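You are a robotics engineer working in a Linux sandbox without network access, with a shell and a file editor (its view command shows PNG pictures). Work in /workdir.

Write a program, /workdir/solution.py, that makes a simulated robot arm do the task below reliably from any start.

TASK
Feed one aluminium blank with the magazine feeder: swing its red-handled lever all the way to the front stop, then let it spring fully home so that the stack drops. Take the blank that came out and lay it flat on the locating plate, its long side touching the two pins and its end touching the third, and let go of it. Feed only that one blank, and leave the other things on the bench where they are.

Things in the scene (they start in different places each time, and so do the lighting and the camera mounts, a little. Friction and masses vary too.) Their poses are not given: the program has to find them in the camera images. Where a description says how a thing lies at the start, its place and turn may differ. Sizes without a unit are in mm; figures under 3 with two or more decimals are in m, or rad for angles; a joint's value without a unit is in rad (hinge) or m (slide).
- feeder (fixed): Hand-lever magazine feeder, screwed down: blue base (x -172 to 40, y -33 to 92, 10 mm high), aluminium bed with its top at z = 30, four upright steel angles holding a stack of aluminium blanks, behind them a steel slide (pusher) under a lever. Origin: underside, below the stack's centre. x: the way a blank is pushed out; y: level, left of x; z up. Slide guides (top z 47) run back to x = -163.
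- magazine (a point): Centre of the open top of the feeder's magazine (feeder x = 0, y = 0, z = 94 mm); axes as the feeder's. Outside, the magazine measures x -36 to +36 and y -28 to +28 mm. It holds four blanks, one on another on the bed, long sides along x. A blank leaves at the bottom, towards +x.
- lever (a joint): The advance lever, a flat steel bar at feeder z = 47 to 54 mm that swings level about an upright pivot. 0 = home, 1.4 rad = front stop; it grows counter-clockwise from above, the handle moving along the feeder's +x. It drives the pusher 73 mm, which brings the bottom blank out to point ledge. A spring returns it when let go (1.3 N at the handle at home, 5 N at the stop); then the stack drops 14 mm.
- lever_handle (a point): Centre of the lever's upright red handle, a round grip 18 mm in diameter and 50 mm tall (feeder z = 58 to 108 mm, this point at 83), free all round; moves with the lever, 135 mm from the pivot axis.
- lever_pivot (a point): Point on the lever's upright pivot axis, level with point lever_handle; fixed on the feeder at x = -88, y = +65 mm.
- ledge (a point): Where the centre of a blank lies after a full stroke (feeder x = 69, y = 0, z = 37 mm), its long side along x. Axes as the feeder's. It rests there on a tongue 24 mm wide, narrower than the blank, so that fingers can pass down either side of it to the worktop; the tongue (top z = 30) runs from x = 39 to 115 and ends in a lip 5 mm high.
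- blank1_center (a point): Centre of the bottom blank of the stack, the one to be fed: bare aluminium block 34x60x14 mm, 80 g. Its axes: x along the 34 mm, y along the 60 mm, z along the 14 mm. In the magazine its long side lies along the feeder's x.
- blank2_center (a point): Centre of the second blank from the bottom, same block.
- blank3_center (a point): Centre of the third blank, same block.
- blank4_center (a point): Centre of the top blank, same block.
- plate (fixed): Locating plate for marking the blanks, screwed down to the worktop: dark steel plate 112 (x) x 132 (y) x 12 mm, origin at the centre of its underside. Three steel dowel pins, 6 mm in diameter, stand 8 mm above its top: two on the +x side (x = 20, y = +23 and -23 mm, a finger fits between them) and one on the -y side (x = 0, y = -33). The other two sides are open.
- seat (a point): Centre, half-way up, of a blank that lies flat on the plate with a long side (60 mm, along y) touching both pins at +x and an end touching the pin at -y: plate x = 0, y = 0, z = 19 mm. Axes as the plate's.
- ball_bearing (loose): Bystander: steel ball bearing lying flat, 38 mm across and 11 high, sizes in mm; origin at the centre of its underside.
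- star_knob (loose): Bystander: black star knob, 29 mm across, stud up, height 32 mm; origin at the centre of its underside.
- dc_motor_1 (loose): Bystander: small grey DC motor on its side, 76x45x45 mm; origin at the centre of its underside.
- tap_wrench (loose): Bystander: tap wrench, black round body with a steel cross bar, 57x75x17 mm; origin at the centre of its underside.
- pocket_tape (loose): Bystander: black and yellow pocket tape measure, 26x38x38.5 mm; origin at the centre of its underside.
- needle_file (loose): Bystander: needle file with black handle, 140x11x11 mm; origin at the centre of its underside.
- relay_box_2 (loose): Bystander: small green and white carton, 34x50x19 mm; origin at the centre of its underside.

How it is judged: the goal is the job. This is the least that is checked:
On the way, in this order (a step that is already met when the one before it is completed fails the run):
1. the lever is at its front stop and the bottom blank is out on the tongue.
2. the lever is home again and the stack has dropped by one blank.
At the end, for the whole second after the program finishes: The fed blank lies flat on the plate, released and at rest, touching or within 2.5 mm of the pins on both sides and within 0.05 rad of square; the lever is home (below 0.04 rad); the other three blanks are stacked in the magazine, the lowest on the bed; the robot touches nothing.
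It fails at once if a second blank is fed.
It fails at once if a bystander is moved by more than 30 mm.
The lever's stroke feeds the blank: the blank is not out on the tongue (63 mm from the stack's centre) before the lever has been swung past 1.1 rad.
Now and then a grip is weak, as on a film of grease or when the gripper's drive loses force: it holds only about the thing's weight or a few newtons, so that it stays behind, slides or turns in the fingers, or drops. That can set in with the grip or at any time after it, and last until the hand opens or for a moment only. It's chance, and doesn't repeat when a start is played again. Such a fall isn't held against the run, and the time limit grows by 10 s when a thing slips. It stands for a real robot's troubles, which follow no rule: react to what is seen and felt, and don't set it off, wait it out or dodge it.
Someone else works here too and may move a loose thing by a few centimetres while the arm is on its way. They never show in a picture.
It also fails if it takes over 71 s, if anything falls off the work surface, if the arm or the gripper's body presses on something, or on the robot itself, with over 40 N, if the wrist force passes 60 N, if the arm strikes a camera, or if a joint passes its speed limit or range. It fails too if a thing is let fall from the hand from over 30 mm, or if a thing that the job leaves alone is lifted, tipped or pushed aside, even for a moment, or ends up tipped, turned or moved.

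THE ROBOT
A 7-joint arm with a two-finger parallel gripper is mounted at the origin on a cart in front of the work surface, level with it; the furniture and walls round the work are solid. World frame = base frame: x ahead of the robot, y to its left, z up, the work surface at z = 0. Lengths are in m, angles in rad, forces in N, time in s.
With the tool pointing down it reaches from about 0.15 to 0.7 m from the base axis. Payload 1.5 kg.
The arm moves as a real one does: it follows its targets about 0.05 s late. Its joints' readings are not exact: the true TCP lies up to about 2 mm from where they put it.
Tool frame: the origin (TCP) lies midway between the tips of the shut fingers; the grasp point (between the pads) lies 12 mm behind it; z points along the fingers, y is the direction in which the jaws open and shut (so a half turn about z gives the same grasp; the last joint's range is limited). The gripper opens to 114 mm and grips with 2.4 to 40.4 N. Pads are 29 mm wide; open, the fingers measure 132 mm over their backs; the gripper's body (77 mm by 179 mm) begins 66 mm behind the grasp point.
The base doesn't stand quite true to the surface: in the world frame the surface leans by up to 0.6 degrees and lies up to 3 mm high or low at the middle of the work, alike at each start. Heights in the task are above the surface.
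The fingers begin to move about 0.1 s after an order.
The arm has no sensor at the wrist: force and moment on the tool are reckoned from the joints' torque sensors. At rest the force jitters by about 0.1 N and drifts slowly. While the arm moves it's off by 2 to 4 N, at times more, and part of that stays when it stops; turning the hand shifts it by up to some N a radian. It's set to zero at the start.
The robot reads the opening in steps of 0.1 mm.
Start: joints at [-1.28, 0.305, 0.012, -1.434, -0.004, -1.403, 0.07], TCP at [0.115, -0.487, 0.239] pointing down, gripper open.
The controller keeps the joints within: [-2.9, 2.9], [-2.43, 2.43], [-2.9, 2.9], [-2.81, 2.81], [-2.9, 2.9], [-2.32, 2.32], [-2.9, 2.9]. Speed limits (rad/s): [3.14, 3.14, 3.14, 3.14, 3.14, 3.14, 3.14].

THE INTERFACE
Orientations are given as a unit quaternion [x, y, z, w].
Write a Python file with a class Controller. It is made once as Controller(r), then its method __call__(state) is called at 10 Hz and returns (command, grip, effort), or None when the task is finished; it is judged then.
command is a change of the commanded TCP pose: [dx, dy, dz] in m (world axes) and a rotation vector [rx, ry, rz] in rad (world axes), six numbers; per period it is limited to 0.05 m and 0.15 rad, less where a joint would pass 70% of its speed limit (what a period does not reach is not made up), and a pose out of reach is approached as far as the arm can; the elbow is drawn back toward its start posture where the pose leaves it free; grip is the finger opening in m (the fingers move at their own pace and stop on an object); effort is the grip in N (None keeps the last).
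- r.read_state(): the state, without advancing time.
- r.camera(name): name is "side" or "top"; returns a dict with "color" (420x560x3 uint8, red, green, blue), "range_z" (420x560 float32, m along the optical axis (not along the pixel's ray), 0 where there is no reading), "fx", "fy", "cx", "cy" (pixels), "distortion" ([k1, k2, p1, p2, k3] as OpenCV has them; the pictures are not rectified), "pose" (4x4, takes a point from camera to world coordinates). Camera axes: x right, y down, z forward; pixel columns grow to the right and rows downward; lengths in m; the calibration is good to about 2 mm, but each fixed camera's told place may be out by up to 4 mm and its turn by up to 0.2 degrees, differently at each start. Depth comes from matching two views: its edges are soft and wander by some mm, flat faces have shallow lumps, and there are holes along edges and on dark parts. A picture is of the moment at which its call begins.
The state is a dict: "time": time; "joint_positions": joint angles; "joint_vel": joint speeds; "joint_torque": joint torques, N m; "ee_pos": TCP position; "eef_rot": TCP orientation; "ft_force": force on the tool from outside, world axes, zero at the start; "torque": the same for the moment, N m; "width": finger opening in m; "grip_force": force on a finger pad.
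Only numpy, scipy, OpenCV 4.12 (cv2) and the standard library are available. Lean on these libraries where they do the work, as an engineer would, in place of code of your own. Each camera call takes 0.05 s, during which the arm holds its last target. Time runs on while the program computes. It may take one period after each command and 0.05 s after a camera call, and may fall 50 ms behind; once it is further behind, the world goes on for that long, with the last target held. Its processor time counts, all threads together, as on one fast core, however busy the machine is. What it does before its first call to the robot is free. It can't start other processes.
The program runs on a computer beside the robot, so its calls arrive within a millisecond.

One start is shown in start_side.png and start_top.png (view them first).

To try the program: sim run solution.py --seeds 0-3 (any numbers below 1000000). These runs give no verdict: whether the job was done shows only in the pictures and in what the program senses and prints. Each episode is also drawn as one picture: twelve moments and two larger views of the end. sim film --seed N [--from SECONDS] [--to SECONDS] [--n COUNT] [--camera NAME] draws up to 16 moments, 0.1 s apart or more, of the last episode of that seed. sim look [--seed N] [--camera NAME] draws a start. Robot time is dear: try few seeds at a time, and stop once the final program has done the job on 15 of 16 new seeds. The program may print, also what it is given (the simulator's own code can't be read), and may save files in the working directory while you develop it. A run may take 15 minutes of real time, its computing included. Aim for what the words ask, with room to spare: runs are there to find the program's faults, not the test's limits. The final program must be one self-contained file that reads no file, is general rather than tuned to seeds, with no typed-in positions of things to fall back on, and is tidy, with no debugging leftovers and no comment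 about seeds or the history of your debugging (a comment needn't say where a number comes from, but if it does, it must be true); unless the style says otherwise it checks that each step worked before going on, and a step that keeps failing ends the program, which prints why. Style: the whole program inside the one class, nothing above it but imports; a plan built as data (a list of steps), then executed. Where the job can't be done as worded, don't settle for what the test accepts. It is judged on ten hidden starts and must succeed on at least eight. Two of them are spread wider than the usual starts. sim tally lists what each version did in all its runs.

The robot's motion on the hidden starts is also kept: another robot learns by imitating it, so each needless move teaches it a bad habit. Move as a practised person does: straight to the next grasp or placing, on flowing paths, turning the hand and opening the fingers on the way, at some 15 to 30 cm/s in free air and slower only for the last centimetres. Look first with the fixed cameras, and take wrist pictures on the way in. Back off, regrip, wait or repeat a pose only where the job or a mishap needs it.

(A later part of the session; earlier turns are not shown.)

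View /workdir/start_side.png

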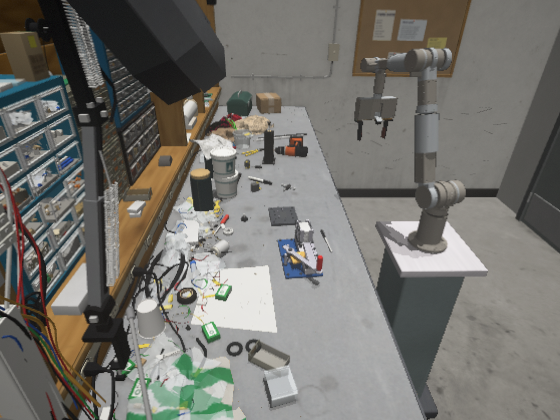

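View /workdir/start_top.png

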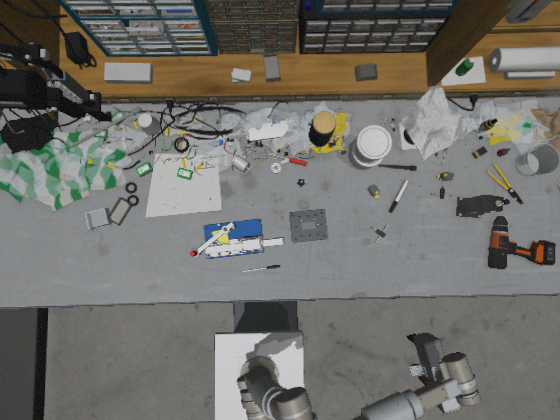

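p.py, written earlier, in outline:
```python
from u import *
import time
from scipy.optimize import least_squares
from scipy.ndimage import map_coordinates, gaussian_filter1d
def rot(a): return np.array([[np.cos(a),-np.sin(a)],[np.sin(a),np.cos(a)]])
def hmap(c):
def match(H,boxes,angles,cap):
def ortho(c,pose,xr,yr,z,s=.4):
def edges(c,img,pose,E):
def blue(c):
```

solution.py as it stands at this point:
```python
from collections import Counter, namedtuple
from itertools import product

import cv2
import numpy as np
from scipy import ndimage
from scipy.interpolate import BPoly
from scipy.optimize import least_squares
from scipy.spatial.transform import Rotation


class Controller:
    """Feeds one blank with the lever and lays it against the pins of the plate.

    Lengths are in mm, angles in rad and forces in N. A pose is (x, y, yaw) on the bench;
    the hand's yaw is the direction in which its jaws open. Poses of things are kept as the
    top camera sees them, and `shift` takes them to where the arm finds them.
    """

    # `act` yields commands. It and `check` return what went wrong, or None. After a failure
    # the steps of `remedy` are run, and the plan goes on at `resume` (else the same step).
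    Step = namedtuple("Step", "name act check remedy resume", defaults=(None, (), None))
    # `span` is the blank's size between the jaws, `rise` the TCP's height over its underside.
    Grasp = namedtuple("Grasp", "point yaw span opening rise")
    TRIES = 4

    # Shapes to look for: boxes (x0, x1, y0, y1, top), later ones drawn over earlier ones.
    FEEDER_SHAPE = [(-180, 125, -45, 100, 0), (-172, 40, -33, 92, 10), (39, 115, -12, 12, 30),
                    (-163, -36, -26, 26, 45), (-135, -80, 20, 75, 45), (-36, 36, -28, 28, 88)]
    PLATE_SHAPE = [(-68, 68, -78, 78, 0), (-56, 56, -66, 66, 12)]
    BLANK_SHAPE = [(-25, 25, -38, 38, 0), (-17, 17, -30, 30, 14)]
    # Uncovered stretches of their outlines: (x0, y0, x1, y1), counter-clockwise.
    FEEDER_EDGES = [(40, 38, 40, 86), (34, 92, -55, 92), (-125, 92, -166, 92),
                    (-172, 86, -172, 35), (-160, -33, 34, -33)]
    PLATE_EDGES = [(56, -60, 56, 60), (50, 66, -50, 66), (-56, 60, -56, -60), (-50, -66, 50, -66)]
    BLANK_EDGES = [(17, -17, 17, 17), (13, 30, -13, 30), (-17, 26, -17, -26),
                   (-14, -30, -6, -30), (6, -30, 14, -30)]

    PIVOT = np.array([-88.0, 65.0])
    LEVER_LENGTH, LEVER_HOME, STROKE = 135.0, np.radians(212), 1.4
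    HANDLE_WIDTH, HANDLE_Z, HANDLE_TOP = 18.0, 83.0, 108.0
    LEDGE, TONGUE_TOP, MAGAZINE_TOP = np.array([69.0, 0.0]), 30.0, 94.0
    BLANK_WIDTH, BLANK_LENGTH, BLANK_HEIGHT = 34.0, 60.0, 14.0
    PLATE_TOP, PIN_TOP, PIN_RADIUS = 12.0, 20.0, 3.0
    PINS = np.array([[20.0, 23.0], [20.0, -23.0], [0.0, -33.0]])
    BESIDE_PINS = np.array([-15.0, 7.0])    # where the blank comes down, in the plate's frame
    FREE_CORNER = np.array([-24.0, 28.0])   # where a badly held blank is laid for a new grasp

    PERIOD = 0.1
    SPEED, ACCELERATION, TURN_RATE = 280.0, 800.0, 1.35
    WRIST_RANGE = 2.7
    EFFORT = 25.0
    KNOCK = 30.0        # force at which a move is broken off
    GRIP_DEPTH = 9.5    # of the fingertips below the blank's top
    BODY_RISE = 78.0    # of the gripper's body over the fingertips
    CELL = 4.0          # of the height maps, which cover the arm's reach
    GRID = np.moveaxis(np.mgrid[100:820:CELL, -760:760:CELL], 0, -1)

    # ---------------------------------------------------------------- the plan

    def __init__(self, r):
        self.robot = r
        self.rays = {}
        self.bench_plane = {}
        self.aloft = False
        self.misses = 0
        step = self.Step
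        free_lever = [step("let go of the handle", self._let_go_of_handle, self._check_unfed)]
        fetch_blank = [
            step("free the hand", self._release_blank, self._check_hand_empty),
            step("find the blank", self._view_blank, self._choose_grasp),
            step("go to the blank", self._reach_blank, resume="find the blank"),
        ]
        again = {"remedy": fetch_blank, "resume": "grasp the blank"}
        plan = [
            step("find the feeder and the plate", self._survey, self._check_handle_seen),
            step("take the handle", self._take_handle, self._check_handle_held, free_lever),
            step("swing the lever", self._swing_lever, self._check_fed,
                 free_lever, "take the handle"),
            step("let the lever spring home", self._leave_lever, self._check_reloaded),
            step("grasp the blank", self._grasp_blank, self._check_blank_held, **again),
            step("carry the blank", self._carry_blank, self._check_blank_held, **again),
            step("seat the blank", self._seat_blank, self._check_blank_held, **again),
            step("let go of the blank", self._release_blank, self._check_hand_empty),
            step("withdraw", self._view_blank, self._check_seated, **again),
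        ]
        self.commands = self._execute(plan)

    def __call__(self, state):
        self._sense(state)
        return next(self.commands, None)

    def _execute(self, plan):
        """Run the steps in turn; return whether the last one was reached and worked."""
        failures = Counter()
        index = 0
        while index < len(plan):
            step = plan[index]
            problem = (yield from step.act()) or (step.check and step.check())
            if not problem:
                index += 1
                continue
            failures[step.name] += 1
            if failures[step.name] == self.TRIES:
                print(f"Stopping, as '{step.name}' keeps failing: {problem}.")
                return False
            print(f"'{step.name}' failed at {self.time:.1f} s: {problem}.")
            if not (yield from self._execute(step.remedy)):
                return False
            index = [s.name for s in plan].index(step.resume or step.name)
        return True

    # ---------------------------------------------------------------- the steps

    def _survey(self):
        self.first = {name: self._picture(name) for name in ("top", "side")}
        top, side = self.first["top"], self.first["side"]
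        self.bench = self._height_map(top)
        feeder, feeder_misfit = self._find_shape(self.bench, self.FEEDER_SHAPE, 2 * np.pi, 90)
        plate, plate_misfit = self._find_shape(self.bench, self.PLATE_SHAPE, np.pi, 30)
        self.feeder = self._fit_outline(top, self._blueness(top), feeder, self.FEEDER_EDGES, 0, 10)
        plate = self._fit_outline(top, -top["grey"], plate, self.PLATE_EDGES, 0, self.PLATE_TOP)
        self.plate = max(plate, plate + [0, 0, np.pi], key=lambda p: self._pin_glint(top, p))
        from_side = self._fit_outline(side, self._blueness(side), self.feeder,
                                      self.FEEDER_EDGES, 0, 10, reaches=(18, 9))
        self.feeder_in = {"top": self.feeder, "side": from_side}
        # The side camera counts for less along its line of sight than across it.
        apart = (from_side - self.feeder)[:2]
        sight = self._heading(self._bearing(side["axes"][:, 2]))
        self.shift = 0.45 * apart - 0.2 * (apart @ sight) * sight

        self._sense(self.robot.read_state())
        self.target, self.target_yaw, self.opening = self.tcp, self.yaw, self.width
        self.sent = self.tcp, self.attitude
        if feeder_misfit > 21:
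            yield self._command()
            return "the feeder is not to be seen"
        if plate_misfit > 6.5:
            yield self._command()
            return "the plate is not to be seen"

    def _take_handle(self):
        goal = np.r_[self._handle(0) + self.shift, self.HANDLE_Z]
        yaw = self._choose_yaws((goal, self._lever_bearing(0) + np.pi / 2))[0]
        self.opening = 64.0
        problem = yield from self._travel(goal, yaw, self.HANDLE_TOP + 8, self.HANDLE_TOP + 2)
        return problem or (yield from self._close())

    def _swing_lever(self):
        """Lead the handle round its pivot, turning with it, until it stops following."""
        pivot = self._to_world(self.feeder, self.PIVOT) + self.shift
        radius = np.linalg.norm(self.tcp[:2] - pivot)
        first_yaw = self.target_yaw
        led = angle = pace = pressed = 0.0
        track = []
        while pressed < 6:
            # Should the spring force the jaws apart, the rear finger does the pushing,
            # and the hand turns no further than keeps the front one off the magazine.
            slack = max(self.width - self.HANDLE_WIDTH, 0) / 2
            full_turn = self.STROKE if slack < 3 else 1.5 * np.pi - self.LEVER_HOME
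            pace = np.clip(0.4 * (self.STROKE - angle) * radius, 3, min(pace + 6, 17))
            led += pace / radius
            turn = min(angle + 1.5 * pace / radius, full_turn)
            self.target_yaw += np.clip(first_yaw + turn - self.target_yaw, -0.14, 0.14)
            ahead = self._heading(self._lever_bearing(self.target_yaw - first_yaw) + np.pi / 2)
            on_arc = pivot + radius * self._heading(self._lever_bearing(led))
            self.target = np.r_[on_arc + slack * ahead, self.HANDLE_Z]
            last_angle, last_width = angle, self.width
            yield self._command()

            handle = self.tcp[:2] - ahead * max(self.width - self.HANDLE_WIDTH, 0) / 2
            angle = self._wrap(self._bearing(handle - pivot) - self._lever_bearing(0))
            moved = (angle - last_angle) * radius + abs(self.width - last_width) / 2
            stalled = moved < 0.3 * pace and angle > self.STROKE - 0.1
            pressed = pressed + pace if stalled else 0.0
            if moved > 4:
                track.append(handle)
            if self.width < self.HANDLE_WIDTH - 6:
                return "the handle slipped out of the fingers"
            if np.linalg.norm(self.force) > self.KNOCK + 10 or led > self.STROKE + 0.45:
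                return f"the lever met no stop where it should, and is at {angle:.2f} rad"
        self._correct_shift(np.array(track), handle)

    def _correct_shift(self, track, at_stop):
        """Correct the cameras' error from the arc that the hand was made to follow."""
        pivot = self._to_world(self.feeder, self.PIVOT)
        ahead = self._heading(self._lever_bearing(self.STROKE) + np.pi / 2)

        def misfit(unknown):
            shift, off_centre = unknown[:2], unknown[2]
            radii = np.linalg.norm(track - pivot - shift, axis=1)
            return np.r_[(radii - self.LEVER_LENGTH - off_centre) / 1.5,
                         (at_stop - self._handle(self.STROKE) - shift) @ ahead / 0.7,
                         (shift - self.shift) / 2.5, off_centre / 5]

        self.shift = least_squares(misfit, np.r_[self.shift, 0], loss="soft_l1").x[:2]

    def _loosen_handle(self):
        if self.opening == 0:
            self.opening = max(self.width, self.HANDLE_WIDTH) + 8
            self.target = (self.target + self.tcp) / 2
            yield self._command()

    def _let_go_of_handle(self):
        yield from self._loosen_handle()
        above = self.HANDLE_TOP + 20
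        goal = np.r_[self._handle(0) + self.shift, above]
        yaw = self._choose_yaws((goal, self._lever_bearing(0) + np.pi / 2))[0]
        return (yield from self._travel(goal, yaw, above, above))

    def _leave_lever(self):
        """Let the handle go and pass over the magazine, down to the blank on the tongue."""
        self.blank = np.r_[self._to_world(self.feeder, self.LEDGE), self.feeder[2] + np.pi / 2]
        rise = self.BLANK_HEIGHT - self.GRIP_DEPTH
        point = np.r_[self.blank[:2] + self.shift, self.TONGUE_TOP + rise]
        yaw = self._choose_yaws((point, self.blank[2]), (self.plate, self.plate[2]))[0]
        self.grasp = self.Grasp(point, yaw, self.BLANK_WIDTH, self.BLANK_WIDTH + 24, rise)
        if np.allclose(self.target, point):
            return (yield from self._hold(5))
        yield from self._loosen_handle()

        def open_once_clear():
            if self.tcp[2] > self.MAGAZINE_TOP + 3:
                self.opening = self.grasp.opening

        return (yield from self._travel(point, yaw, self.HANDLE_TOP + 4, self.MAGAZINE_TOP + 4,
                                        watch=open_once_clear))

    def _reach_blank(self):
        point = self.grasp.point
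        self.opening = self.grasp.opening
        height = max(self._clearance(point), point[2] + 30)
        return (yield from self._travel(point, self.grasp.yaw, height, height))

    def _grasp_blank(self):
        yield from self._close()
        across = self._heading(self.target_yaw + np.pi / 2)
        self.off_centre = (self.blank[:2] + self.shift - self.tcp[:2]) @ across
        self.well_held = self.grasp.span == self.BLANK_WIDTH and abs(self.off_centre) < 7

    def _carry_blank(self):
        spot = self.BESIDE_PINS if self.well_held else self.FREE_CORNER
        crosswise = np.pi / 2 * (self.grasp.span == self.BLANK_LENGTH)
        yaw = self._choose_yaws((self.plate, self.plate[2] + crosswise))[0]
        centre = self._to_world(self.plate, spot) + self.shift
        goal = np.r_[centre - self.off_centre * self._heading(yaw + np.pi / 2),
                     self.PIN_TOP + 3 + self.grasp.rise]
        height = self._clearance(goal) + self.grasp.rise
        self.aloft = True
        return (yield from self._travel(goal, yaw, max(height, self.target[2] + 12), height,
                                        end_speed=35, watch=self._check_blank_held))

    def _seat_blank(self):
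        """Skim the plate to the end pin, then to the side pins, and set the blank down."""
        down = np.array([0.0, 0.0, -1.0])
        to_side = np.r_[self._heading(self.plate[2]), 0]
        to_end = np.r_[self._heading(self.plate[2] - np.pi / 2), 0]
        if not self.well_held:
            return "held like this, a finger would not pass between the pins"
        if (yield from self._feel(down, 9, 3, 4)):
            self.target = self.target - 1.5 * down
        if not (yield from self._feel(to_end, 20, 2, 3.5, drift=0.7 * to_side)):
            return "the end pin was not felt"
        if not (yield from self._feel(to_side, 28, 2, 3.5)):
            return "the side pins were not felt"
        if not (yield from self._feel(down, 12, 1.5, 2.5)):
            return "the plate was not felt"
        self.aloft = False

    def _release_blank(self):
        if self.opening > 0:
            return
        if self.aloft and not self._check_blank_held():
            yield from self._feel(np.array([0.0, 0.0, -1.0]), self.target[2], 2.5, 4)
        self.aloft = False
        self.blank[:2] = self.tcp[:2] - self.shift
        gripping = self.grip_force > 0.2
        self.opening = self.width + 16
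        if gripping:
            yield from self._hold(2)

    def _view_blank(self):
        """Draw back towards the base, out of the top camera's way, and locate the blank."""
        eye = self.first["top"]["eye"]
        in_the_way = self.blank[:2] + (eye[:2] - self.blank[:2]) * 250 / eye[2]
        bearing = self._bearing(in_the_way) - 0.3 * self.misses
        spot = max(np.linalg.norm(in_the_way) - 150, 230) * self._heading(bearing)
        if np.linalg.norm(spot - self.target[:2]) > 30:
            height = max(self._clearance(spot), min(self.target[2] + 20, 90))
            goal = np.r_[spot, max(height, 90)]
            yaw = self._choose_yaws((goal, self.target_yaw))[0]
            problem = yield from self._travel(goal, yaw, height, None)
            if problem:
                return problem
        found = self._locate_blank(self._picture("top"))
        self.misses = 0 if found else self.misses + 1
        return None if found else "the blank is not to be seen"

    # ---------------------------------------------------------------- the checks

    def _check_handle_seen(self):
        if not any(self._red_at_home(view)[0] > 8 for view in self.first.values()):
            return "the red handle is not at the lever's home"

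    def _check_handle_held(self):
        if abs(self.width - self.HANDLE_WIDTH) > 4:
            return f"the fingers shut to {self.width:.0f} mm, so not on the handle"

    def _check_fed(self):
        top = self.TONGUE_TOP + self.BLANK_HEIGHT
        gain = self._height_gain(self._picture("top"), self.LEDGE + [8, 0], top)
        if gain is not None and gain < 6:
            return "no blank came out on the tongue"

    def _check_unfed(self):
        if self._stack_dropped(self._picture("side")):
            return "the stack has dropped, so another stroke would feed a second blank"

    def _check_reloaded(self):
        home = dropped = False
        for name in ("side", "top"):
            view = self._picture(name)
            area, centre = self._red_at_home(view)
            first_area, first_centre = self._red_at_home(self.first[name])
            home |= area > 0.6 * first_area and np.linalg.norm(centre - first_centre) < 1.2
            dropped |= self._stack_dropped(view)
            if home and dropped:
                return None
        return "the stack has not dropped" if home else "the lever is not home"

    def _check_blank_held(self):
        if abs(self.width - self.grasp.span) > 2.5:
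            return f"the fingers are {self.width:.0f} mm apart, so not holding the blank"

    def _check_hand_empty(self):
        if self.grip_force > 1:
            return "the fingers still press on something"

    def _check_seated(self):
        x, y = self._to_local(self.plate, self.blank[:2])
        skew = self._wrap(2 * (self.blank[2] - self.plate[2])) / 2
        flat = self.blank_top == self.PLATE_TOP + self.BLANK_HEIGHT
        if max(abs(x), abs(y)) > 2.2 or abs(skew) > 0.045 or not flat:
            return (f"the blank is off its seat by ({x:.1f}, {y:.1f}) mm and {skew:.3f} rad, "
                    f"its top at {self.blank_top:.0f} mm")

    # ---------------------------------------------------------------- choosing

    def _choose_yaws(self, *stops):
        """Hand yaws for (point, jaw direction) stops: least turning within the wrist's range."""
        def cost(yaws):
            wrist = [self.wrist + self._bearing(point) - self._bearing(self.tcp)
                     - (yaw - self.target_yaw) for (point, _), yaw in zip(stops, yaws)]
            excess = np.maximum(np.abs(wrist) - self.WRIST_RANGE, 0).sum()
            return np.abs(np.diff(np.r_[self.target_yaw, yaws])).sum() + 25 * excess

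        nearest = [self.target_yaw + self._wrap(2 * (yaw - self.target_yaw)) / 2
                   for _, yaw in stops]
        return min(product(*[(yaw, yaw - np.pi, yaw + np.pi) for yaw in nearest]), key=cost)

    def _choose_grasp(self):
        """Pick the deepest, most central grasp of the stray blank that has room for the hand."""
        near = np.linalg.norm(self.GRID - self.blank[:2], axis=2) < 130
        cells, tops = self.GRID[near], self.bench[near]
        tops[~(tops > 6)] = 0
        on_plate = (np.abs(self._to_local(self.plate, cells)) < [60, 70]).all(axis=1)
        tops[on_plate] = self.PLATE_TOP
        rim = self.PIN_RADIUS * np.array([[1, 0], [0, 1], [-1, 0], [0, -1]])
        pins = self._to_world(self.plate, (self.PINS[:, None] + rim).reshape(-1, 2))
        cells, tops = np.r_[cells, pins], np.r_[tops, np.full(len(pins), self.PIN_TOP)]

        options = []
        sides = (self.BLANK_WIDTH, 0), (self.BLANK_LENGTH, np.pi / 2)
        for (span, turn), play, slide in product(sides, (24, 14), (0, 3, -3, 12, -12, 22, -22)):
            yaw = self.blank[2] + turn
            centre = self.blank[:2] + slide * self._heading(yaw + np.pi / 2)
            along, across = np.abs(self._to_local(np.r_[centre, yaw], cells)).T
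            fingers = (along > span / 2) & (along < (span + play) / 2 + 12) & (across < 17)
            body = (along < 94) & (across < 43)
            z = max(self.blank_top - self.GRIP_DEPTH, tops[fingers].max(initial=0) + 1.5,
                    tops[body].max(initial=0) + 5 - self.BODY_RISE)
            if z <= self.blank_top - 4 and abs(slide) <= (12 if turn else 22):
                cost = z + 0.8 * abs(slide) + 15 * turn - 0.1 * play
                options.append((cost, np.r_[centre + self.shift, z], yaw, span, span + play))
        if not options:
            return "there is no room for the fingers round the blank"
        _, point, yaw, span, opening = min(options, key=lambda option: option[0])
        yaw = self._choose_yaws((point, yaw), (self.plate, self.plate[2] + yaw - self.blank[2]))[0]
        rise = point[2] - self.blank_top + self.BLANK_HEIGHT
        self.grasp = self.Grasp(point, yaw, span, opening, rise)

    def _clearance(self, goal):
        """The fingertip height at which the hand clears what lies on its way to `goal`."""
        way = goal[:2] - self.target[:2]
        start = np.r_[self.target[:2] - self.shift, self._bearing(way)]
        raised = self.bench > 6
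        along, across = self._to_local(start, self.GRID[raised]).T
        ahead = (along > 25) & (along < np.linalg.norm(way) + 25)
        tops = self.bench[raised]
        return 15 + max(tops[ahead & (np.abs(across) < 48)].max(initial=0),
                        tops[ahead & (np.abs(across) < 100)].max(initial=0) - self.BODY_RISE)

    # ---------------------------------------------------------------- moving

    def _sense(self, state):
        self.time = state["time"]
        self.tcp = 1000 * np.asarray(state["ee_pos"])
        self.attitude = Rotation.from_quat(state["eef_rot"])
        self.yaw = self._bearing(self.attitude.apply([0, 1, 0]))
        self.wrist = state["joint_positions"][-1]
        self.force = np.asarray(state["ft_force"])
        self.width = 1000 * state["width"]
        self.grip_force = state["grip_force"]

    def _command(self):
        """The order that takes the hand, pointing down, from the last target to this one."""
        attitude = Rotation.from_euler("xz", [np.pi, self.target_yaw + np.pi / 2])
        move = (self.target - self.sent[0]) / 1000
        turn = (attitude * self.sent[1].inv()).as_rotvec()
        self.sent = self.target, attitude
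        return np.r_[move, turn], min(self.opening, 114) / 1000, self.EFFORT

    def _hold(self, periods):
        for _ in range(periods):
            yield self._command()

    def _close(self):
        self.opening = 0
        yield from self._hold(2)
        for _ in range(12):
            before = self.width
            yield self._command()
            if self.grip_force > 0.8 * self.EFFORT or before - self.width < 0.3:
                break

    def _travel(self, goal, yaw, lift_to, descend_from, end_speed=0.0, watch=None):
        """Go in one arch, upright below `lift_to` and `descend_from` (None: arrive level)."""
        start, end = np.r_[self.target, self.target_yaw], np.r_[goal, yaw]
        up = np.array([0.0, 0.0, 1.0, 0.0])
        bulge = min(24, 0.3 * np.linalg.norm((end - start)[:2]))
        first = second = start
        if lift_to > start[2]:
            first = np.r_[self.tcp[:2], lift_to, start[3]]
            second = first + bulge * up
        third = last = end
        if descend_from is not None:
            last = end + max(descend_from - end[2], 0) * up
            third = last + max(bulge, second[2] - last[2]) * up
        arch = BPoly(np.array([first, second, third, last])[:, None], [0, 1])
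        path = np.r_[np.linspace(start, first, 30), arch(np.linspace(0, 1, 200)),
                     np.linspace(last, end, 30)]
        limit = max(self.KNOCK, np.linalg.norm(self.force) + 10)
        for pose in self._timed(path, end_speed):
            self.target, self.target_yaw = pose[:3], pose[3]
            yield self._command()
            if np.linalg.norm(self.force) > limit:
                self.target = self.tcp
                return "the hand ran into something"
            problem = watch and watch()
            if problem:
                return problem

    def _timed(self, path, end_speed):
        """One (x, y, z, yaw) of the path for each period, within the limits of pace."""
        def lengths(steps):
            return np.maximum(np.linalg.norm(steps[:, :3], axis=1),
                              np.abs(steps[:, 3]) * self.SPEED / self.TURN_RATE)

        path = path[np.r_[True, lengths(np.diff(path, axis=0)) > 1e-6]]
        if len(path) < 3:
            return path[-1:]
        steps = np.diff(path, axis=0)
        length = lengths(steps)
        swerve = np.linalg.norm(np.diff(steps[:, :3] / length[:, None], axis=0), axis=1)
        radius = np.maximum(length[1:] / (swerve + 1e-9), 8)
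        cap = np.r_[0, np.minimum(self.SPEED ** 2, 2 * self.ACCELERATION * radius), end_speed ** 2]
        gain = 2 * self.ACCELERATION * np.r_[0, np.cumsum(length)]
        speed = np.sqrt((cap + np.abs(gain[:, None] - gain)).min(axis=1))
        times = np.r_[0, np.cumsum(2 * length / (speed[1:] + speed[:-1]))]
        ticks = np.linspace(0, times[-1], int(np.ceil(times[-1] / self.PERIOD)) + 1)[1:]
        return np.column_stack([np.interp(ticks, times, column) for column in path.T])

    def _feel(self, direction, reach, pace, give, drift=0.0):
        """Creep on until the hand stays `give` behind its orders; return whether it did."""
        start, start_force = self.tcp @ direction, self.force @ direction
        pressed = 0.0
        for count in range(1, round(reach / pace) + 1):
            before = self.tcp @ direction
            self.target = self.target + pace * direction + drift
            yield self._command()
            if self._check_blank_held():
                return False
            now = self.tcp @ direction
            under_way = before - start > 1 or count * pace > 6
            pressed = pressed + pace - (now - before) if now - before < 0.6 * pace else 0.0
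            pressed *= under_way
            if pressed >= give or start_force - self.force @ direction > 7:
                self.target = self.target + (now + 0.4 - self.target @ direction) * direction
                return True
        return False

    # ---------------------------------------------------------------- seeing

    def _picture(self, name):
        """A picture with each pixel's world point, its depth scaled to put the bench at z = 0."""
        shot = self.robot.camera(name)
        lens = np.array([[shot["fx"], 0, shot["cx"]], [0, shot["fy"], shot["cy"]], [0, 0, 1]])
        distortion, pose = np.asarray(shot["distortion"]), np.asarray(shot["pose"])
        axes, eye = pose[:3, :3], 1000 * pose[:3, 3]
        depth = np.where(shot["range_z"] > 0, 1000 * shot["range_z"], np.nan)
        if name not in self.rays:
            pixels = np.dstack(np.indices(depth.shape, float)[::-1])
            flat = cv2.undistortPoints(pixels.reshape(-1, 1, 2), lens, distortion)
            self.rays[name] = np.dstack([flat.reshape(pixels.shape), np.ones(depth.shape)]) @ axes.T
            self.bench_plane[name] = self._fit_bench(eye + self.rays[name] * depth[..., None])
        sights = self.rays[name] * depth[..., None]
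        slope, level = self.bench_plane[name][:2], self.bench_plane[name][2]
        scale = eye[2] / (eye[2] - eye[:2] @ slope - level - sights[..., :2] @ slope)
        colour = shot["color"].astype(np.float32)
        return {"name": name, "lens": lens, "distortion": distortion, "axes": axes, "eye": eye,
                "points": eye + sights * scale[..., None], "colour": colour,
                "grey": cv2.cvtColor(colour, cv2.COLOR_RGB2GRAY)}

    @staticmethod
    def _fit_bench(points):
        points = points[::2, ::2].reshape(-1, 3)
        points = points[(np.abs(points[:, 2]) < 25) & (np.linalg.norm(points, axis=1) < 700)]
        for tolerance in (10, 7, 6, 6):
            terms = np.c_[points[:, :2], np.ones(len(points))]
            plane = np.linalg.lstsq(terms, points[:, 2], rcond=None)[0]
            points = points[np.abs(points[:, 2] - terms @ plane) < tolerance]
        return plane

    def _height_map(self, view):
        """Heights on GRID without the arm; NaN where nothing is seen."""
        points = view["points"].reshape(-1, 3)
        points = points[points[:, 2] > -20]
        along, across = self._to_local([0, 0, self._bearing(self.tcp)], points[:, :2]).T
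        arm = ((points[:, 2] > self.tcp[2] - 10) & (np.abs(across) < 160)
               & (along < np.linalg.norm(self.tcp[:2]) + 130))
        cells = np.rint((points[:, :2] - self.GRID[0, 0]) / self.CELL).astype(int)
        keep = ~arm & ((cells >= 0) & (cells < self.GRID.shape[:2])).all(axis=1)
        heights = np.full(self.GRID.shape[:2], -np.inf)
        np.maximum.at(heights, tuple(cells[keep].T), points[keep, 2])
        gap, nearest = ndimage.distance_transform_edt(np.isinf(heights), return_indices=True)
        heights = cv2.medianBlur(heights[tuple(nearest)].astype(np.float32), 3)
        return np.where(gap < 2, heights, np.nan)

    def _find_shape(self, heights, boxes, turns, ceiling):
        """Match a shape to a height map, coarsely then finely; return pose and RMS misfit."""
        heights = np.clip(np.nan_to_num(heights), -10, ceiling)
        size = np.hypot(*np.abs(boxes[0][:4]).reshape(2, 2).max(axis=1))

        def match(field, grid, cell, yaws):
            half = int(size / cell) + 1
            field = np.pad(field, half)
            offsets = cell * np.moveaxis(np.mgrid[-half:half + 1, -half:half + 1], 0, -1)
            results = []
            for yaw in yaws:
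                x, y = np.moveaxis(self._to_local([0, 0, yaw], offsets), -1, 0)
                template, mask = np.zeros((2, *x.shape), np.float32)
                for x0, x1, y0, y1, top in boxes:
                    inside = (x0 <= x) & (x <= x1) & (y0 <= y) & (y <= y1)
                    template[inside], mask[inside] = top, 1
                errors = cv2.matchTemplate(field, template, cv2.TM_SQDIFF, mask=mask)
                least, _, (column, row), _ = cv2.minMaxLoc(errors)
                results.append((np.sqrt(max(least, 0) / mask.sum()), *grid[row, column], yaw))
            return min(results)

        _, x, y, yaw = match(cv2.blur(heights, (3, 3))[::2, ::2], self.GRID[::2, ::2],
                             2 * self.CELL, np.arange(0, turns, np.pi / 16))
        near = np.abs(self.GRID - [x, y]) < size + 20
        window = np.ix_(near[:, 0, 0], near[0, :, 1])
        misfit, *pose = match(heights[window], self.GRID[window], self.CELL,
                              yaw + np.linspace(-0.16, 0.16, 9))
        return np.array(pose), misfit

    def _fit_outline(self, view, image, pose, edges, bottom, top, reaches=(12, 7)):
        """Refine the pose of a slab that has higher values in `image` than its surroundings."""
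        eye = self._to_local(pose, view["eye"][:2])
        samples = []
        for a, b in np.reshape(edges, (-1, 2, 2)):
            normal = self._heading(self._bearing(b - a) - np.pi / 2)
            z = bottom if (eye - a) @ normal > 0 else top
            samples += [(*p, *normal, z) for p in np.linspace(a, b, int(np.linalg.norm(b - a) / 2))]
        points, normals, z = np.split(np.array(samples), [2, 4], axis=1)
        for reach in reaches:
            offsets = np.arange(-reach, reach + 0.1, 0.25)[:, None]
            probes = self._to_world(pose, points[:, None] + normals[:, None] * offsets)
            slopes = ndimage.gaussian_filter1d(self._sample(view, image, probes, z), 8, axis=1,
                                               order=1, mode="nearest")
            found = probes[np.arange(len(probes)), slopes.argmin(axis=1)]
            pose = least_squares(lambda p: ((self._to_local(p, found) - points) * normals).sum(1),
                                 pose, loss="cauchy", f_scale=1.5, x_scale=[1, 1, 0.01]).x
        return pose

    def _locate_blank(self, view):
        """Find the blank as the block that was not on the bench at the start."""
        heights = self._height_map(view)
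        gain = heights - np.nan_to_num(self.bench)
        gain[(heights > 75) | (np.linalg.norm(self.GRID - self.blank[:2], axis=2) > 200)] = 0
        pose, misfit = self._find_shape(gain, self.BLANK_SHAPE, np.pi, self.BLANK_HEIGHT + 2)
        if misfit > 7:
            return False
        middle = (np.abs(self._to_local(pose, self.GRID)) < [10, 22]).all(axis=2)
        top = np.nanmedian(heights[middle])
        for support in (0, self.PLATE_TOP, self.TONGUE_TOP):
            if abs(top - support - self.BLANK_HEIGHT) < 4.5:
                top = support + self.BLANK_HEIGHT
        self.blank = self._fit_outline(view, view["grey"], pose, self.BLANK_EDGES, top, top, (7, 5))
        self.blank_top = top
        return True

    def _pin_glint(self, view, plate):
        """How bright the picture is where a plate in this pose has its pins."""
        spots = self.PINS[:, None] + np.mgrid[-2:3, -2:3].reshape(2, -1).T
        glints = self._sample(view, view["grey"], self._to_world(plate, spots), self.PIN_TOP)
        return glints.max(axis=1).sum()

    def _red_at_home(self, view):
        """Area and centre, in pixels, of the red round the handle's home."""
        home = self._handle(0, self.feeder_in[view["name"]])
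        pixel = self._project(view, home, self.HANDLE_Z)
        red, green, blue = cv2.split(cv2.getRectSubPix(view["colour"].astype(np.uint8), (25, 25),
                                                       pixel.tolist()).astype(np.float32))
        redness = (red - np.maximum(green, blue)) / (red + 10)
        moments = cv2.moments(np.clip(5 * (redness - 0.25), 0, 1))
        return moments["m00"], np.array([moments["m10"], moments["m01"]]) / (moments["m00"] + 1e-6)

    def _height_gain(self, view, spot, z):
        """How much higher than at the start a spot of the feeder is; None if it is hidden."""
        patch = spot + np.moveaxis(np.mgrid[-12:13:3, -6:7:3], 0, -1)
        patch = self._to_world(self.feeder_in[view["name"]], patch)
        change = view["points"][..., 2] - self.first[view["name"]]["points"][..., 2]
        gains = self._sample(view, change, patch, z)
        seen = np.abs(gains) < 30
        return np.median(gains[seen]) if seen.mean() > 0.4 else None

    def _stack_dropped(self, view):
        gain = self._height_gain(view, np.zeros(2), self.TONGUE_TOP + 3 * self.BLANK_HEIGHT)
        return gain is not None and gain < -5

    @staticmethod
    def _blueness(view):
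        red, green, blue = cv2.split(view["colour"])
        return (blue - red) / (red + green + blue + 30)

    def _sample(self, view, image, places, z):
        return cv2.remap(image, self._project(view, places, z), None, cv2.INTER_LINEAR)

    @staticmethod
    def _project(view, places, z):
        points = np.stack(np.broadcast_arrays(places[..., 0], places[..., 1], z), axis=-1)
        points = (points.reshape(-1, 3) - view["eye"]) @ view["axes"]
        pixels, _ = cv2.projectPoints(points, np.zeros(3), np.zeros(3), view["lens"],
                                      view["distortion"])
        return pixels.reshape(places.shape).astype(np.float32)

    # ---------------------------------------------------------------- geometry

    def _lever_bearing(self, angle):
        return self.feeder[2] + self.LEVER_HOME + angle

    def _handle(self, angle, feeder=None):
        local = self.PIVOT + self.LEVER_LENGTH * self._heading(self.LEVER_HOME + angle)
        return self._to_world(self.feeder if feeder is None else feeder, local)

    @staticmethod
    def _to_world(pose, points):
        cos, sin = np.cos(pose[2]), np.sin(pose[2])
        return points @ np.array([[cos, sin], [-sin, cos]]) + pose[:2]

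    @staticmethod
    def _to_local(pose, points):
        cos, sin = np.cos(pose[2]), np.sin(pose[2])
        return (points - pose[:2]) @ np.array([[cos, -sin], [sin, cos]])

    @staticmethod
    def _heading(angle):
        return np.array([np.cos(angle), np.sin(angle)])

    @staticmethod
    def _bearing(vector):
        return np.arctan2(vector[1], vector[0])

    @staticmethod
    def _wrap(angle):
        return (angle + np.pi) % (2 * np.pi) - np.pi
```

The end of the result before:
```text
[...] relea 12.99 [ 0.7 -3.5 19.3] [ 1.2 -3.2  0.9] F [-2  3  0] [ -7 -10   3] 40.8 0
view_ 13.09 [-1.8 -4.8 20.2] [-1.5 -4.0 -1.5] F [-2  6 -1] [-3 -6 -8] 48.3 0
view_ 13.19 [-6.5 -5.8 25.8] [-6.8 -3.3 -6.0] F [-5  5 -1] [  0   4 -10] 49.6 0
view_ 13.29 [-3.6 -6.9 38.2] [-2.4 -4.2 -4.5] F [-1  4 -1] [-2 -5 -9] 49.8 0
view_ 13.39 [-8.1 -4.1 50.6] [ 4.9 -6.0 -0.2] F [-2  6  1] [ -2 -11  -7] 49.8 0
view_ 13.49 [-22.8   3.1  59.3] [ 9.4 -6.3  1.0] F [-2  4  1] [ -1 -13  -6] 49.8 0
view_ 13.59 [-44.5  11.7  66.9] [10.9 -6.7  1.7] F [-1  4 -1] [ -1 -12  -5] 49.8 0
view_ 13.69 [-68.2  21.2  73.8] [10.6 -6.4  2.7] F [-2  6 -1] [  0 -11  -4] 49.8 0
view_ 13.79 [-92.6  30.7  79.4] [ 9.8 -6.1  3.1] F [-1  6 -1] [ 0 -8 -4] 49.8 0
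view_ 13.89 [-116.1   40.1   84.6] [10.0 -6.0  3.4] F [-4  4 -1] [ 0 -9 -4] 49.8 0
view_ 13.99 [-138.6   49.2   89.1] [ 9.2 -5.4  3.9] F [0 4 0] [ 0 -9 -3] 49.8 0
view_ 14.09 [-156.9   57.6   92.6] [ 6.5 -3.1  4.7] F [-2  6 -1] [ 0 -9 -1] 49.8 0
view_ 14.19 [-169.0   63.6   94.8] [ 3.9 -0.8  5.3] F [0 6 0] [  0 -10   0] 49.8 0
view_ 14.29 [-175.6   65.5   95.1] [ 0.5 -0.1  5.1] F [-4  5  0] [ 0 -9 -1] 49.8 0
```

```bash
cd /workdir; cat > e.py <<'E'
import sys,glob,os
from p import *
A=[]
for n in sorted(glob.glob('data/r_*.pkl'),key=os.path.getmtime)[-int(sys.argv[1]):]:
    L,f,pl,sh,P=pickle.load(open(n,'rb'));q=pl*[.001,.001,1]
    c=[x for x in P if x[1]=='top'][-1][2]
    im=ortho(c,q,(-45,45),(-55,55),26,.3)
    t=lambda x,y:(int(round((x+45)/.3)),int(round((55-y)/.3)))
    cv2.rectangle(im,t(-17,30),t(17,-30),(0,0,255),1);cv2.putText(im,n[7:-4],(5,15),0,.5,(0,255,255));A.append(im)
while len(A)%4:A.append(A[0]*0)
cv2.imwrite('a.png',np.vstack([np.hstack(A[i:i+4]) for i in range(0,len(A),4)]))
E
python3 - <<'E'
s=open('solution.py').read()
s=s.replace('''    def _close(self):
        self.opening = 0
        yield from self._hold(2)
        for _ in range(12):
            before = self.width
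            yield self._command()
            if self.grip_force > 0.8 * self.EFFORT or before - self.width < 0.3:
                break
''','''    def _close(self):
        """Shut the fingers; meanwhile align the reckoned target with where the hand rests."""
        self.opening = 0
        yield from self._hold(2)
        resting = []
        for _ in range(12):
            resting.append(self.tcp)
            before = self.width
            yield self._command()
            if self.grip_force > 0.8 * self.EFFORT or before - self.width < 0.3:
                break
        self.target = np.mean(resting, axis=0)
        self.sent = self.target, self.sent[1]
''')
s=s.replace('''        self.opening = self.width + 16
''','''        self.opening = self.grasp.span + 26
''')
s=s.replace('''            return "the plate was not felt"
''','''            return "the plate was not felt"
        self.target = self.target - 1.5 * (to_side + to_end)    # unloads the arm for the release
''')
s=s.replace("self.PIN_TOP + 3 + self.grasp.rise","self.PIN_TOP + 4 + self.grasp.rise")
open('solution.py','w').write(s)
E
cat solution.py tail.py > dbg.py; sim run dbg.py --seeds 2-7; python3 e.py 8
```

View /workdir/a.png

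```text
seed 2: ran (14.76 s, 0.21 s of it while the program computed)
  peaks (forces smoothed over 0.04 s; joint_speed as a share of its limit): {'wrist_N': 31.0, 'joint_speed': 0.57}
  printed:
    shift [1.2 1.2] [ 0.1 -3. ] feeder [462.36  21.85   4.55] plate [ 4.2194e+02 -3.3312e+02  2.2000e-01]
    felt tcp [-2.6  3.9] z 17.2 off -0.2 yaw -0.002 q7 -2.38
    seen [0.5 1. ] -0.004 26.0
    data/r_421_333.pkl
seed 3: ran (15.27 s, 0.23 s of it while the program computed)
  peaks (forces smoothed over 0.04 s; joint_speed as a share of its limit): {'wrist_N': 15.35, 'joint_speed': 0.52}
  printed:
    shift [ 0.  -0.8] [2.2 1.9] feeder [522.93  92.07   4.65] plate [ 4.9240e+02 -2.7612e+02  7.0000e-02]
    felt tcp [-2.   2.6] z 16.5 off -1.0 yaw -0.006 q7 -2.05
    seen [ 0.5 -0.4] -0.026 26.0
    data/r_492_276.pkl
seed 4: ran (15.51 s, 0.26 s of it while the program computed)
  peaks (forces smoothed over 0.04 s; joint_speed as a share of its limit): {'wrist_N': 16.26, 'joint_speed': 0.51}
  printed:
    shift [ 2.6 -0.7] [ 5.3 -2.1] feeder [564.63 116.71   4.54] plate [ 645.7  -190.15    5.99]
    felt tcp [-0.4  1.3] z 16.0 off -1.2 yaw 0.003 q7 -1.45
    seen [ 1.  -0.8] -0.008 26.0
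    data/r_645_190.pkl
seed 5: ran (15.04 s, 0.19 s of it while the program computed)
  peaks (forces smoothed over 0.04 s; joint_speed as a share of its limit): {'wrist_N': 17.62, 'joint_speed': 0.5}
  printed:
    shift [ 0.5 -0.8] [ 2.4 -0.8] feeder [609.21  48.1    4.62] plate [ 567.69 -274.98    5.93]
    felt tcp [-1.  -0.5] z 16.5 off -0.5 yaw 0.000 q7 -1.57
    seen [ 0.9 -1.5] 0.008 26.0
    data/r_567_274.pkl
seed 6: ran (16.52 s, 0.17 s of it while the program computed)
  peaks (forces smoothed over 0.04 s; joint_speed as a share of its limit): {'wrist_N': 17.0, 'joint_speed': 0.5}
  printed:
    shift [-0.2  0.1] [ 1.  -0.6] feeder [535.12 226.88   4.59] plate [ 5.9848e+02 -3.3646e+02  3.6000e-01]
    felt tcp [-0.8  3.1] z 15.9 off -0.7 yaw -0.002 q7 -2.33
    seen [ 0.7 -1.2] 0.001 26.0
    data/r_598_336.pkl
seed 7: ran (15.37 s, 0.23 s of it while the program computed)
  peaks (forces smoothed over 0.04 s; joint_speed as a share of its limit): {'wrist_N': 19.96, 'joint_speed': 0.49}
  printed:
    shift [-0.5 -0.7] [-0.2 -1.7] feeder [607.79  67.62   4.6 ] plate [ 436.11 -282.67    5.92]
    felt tcp [-3.1  0. ] z 16.8 off -0.3 yaw -0.004 q7 -1.71
    seen [ 0.4 -1.6] 0.002 26.0
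    data/r_436_282.pkl
seed 2 drawn, picture: /workdir/pics/film_17_2.png
seed 3 drawn, picture: /workdir/pics/film_17_3.png
seed 4 drawn, picture: /workdir/pics/film_17_4.png
seed 5 drawn, picture: /workdir/pics/film_17_5.png
seed 6 drawn, picture: /workdir/pics/film_17_6.png
seed 7 drawn, picture: /workdir/pics/film_17_7.png
6 run
```

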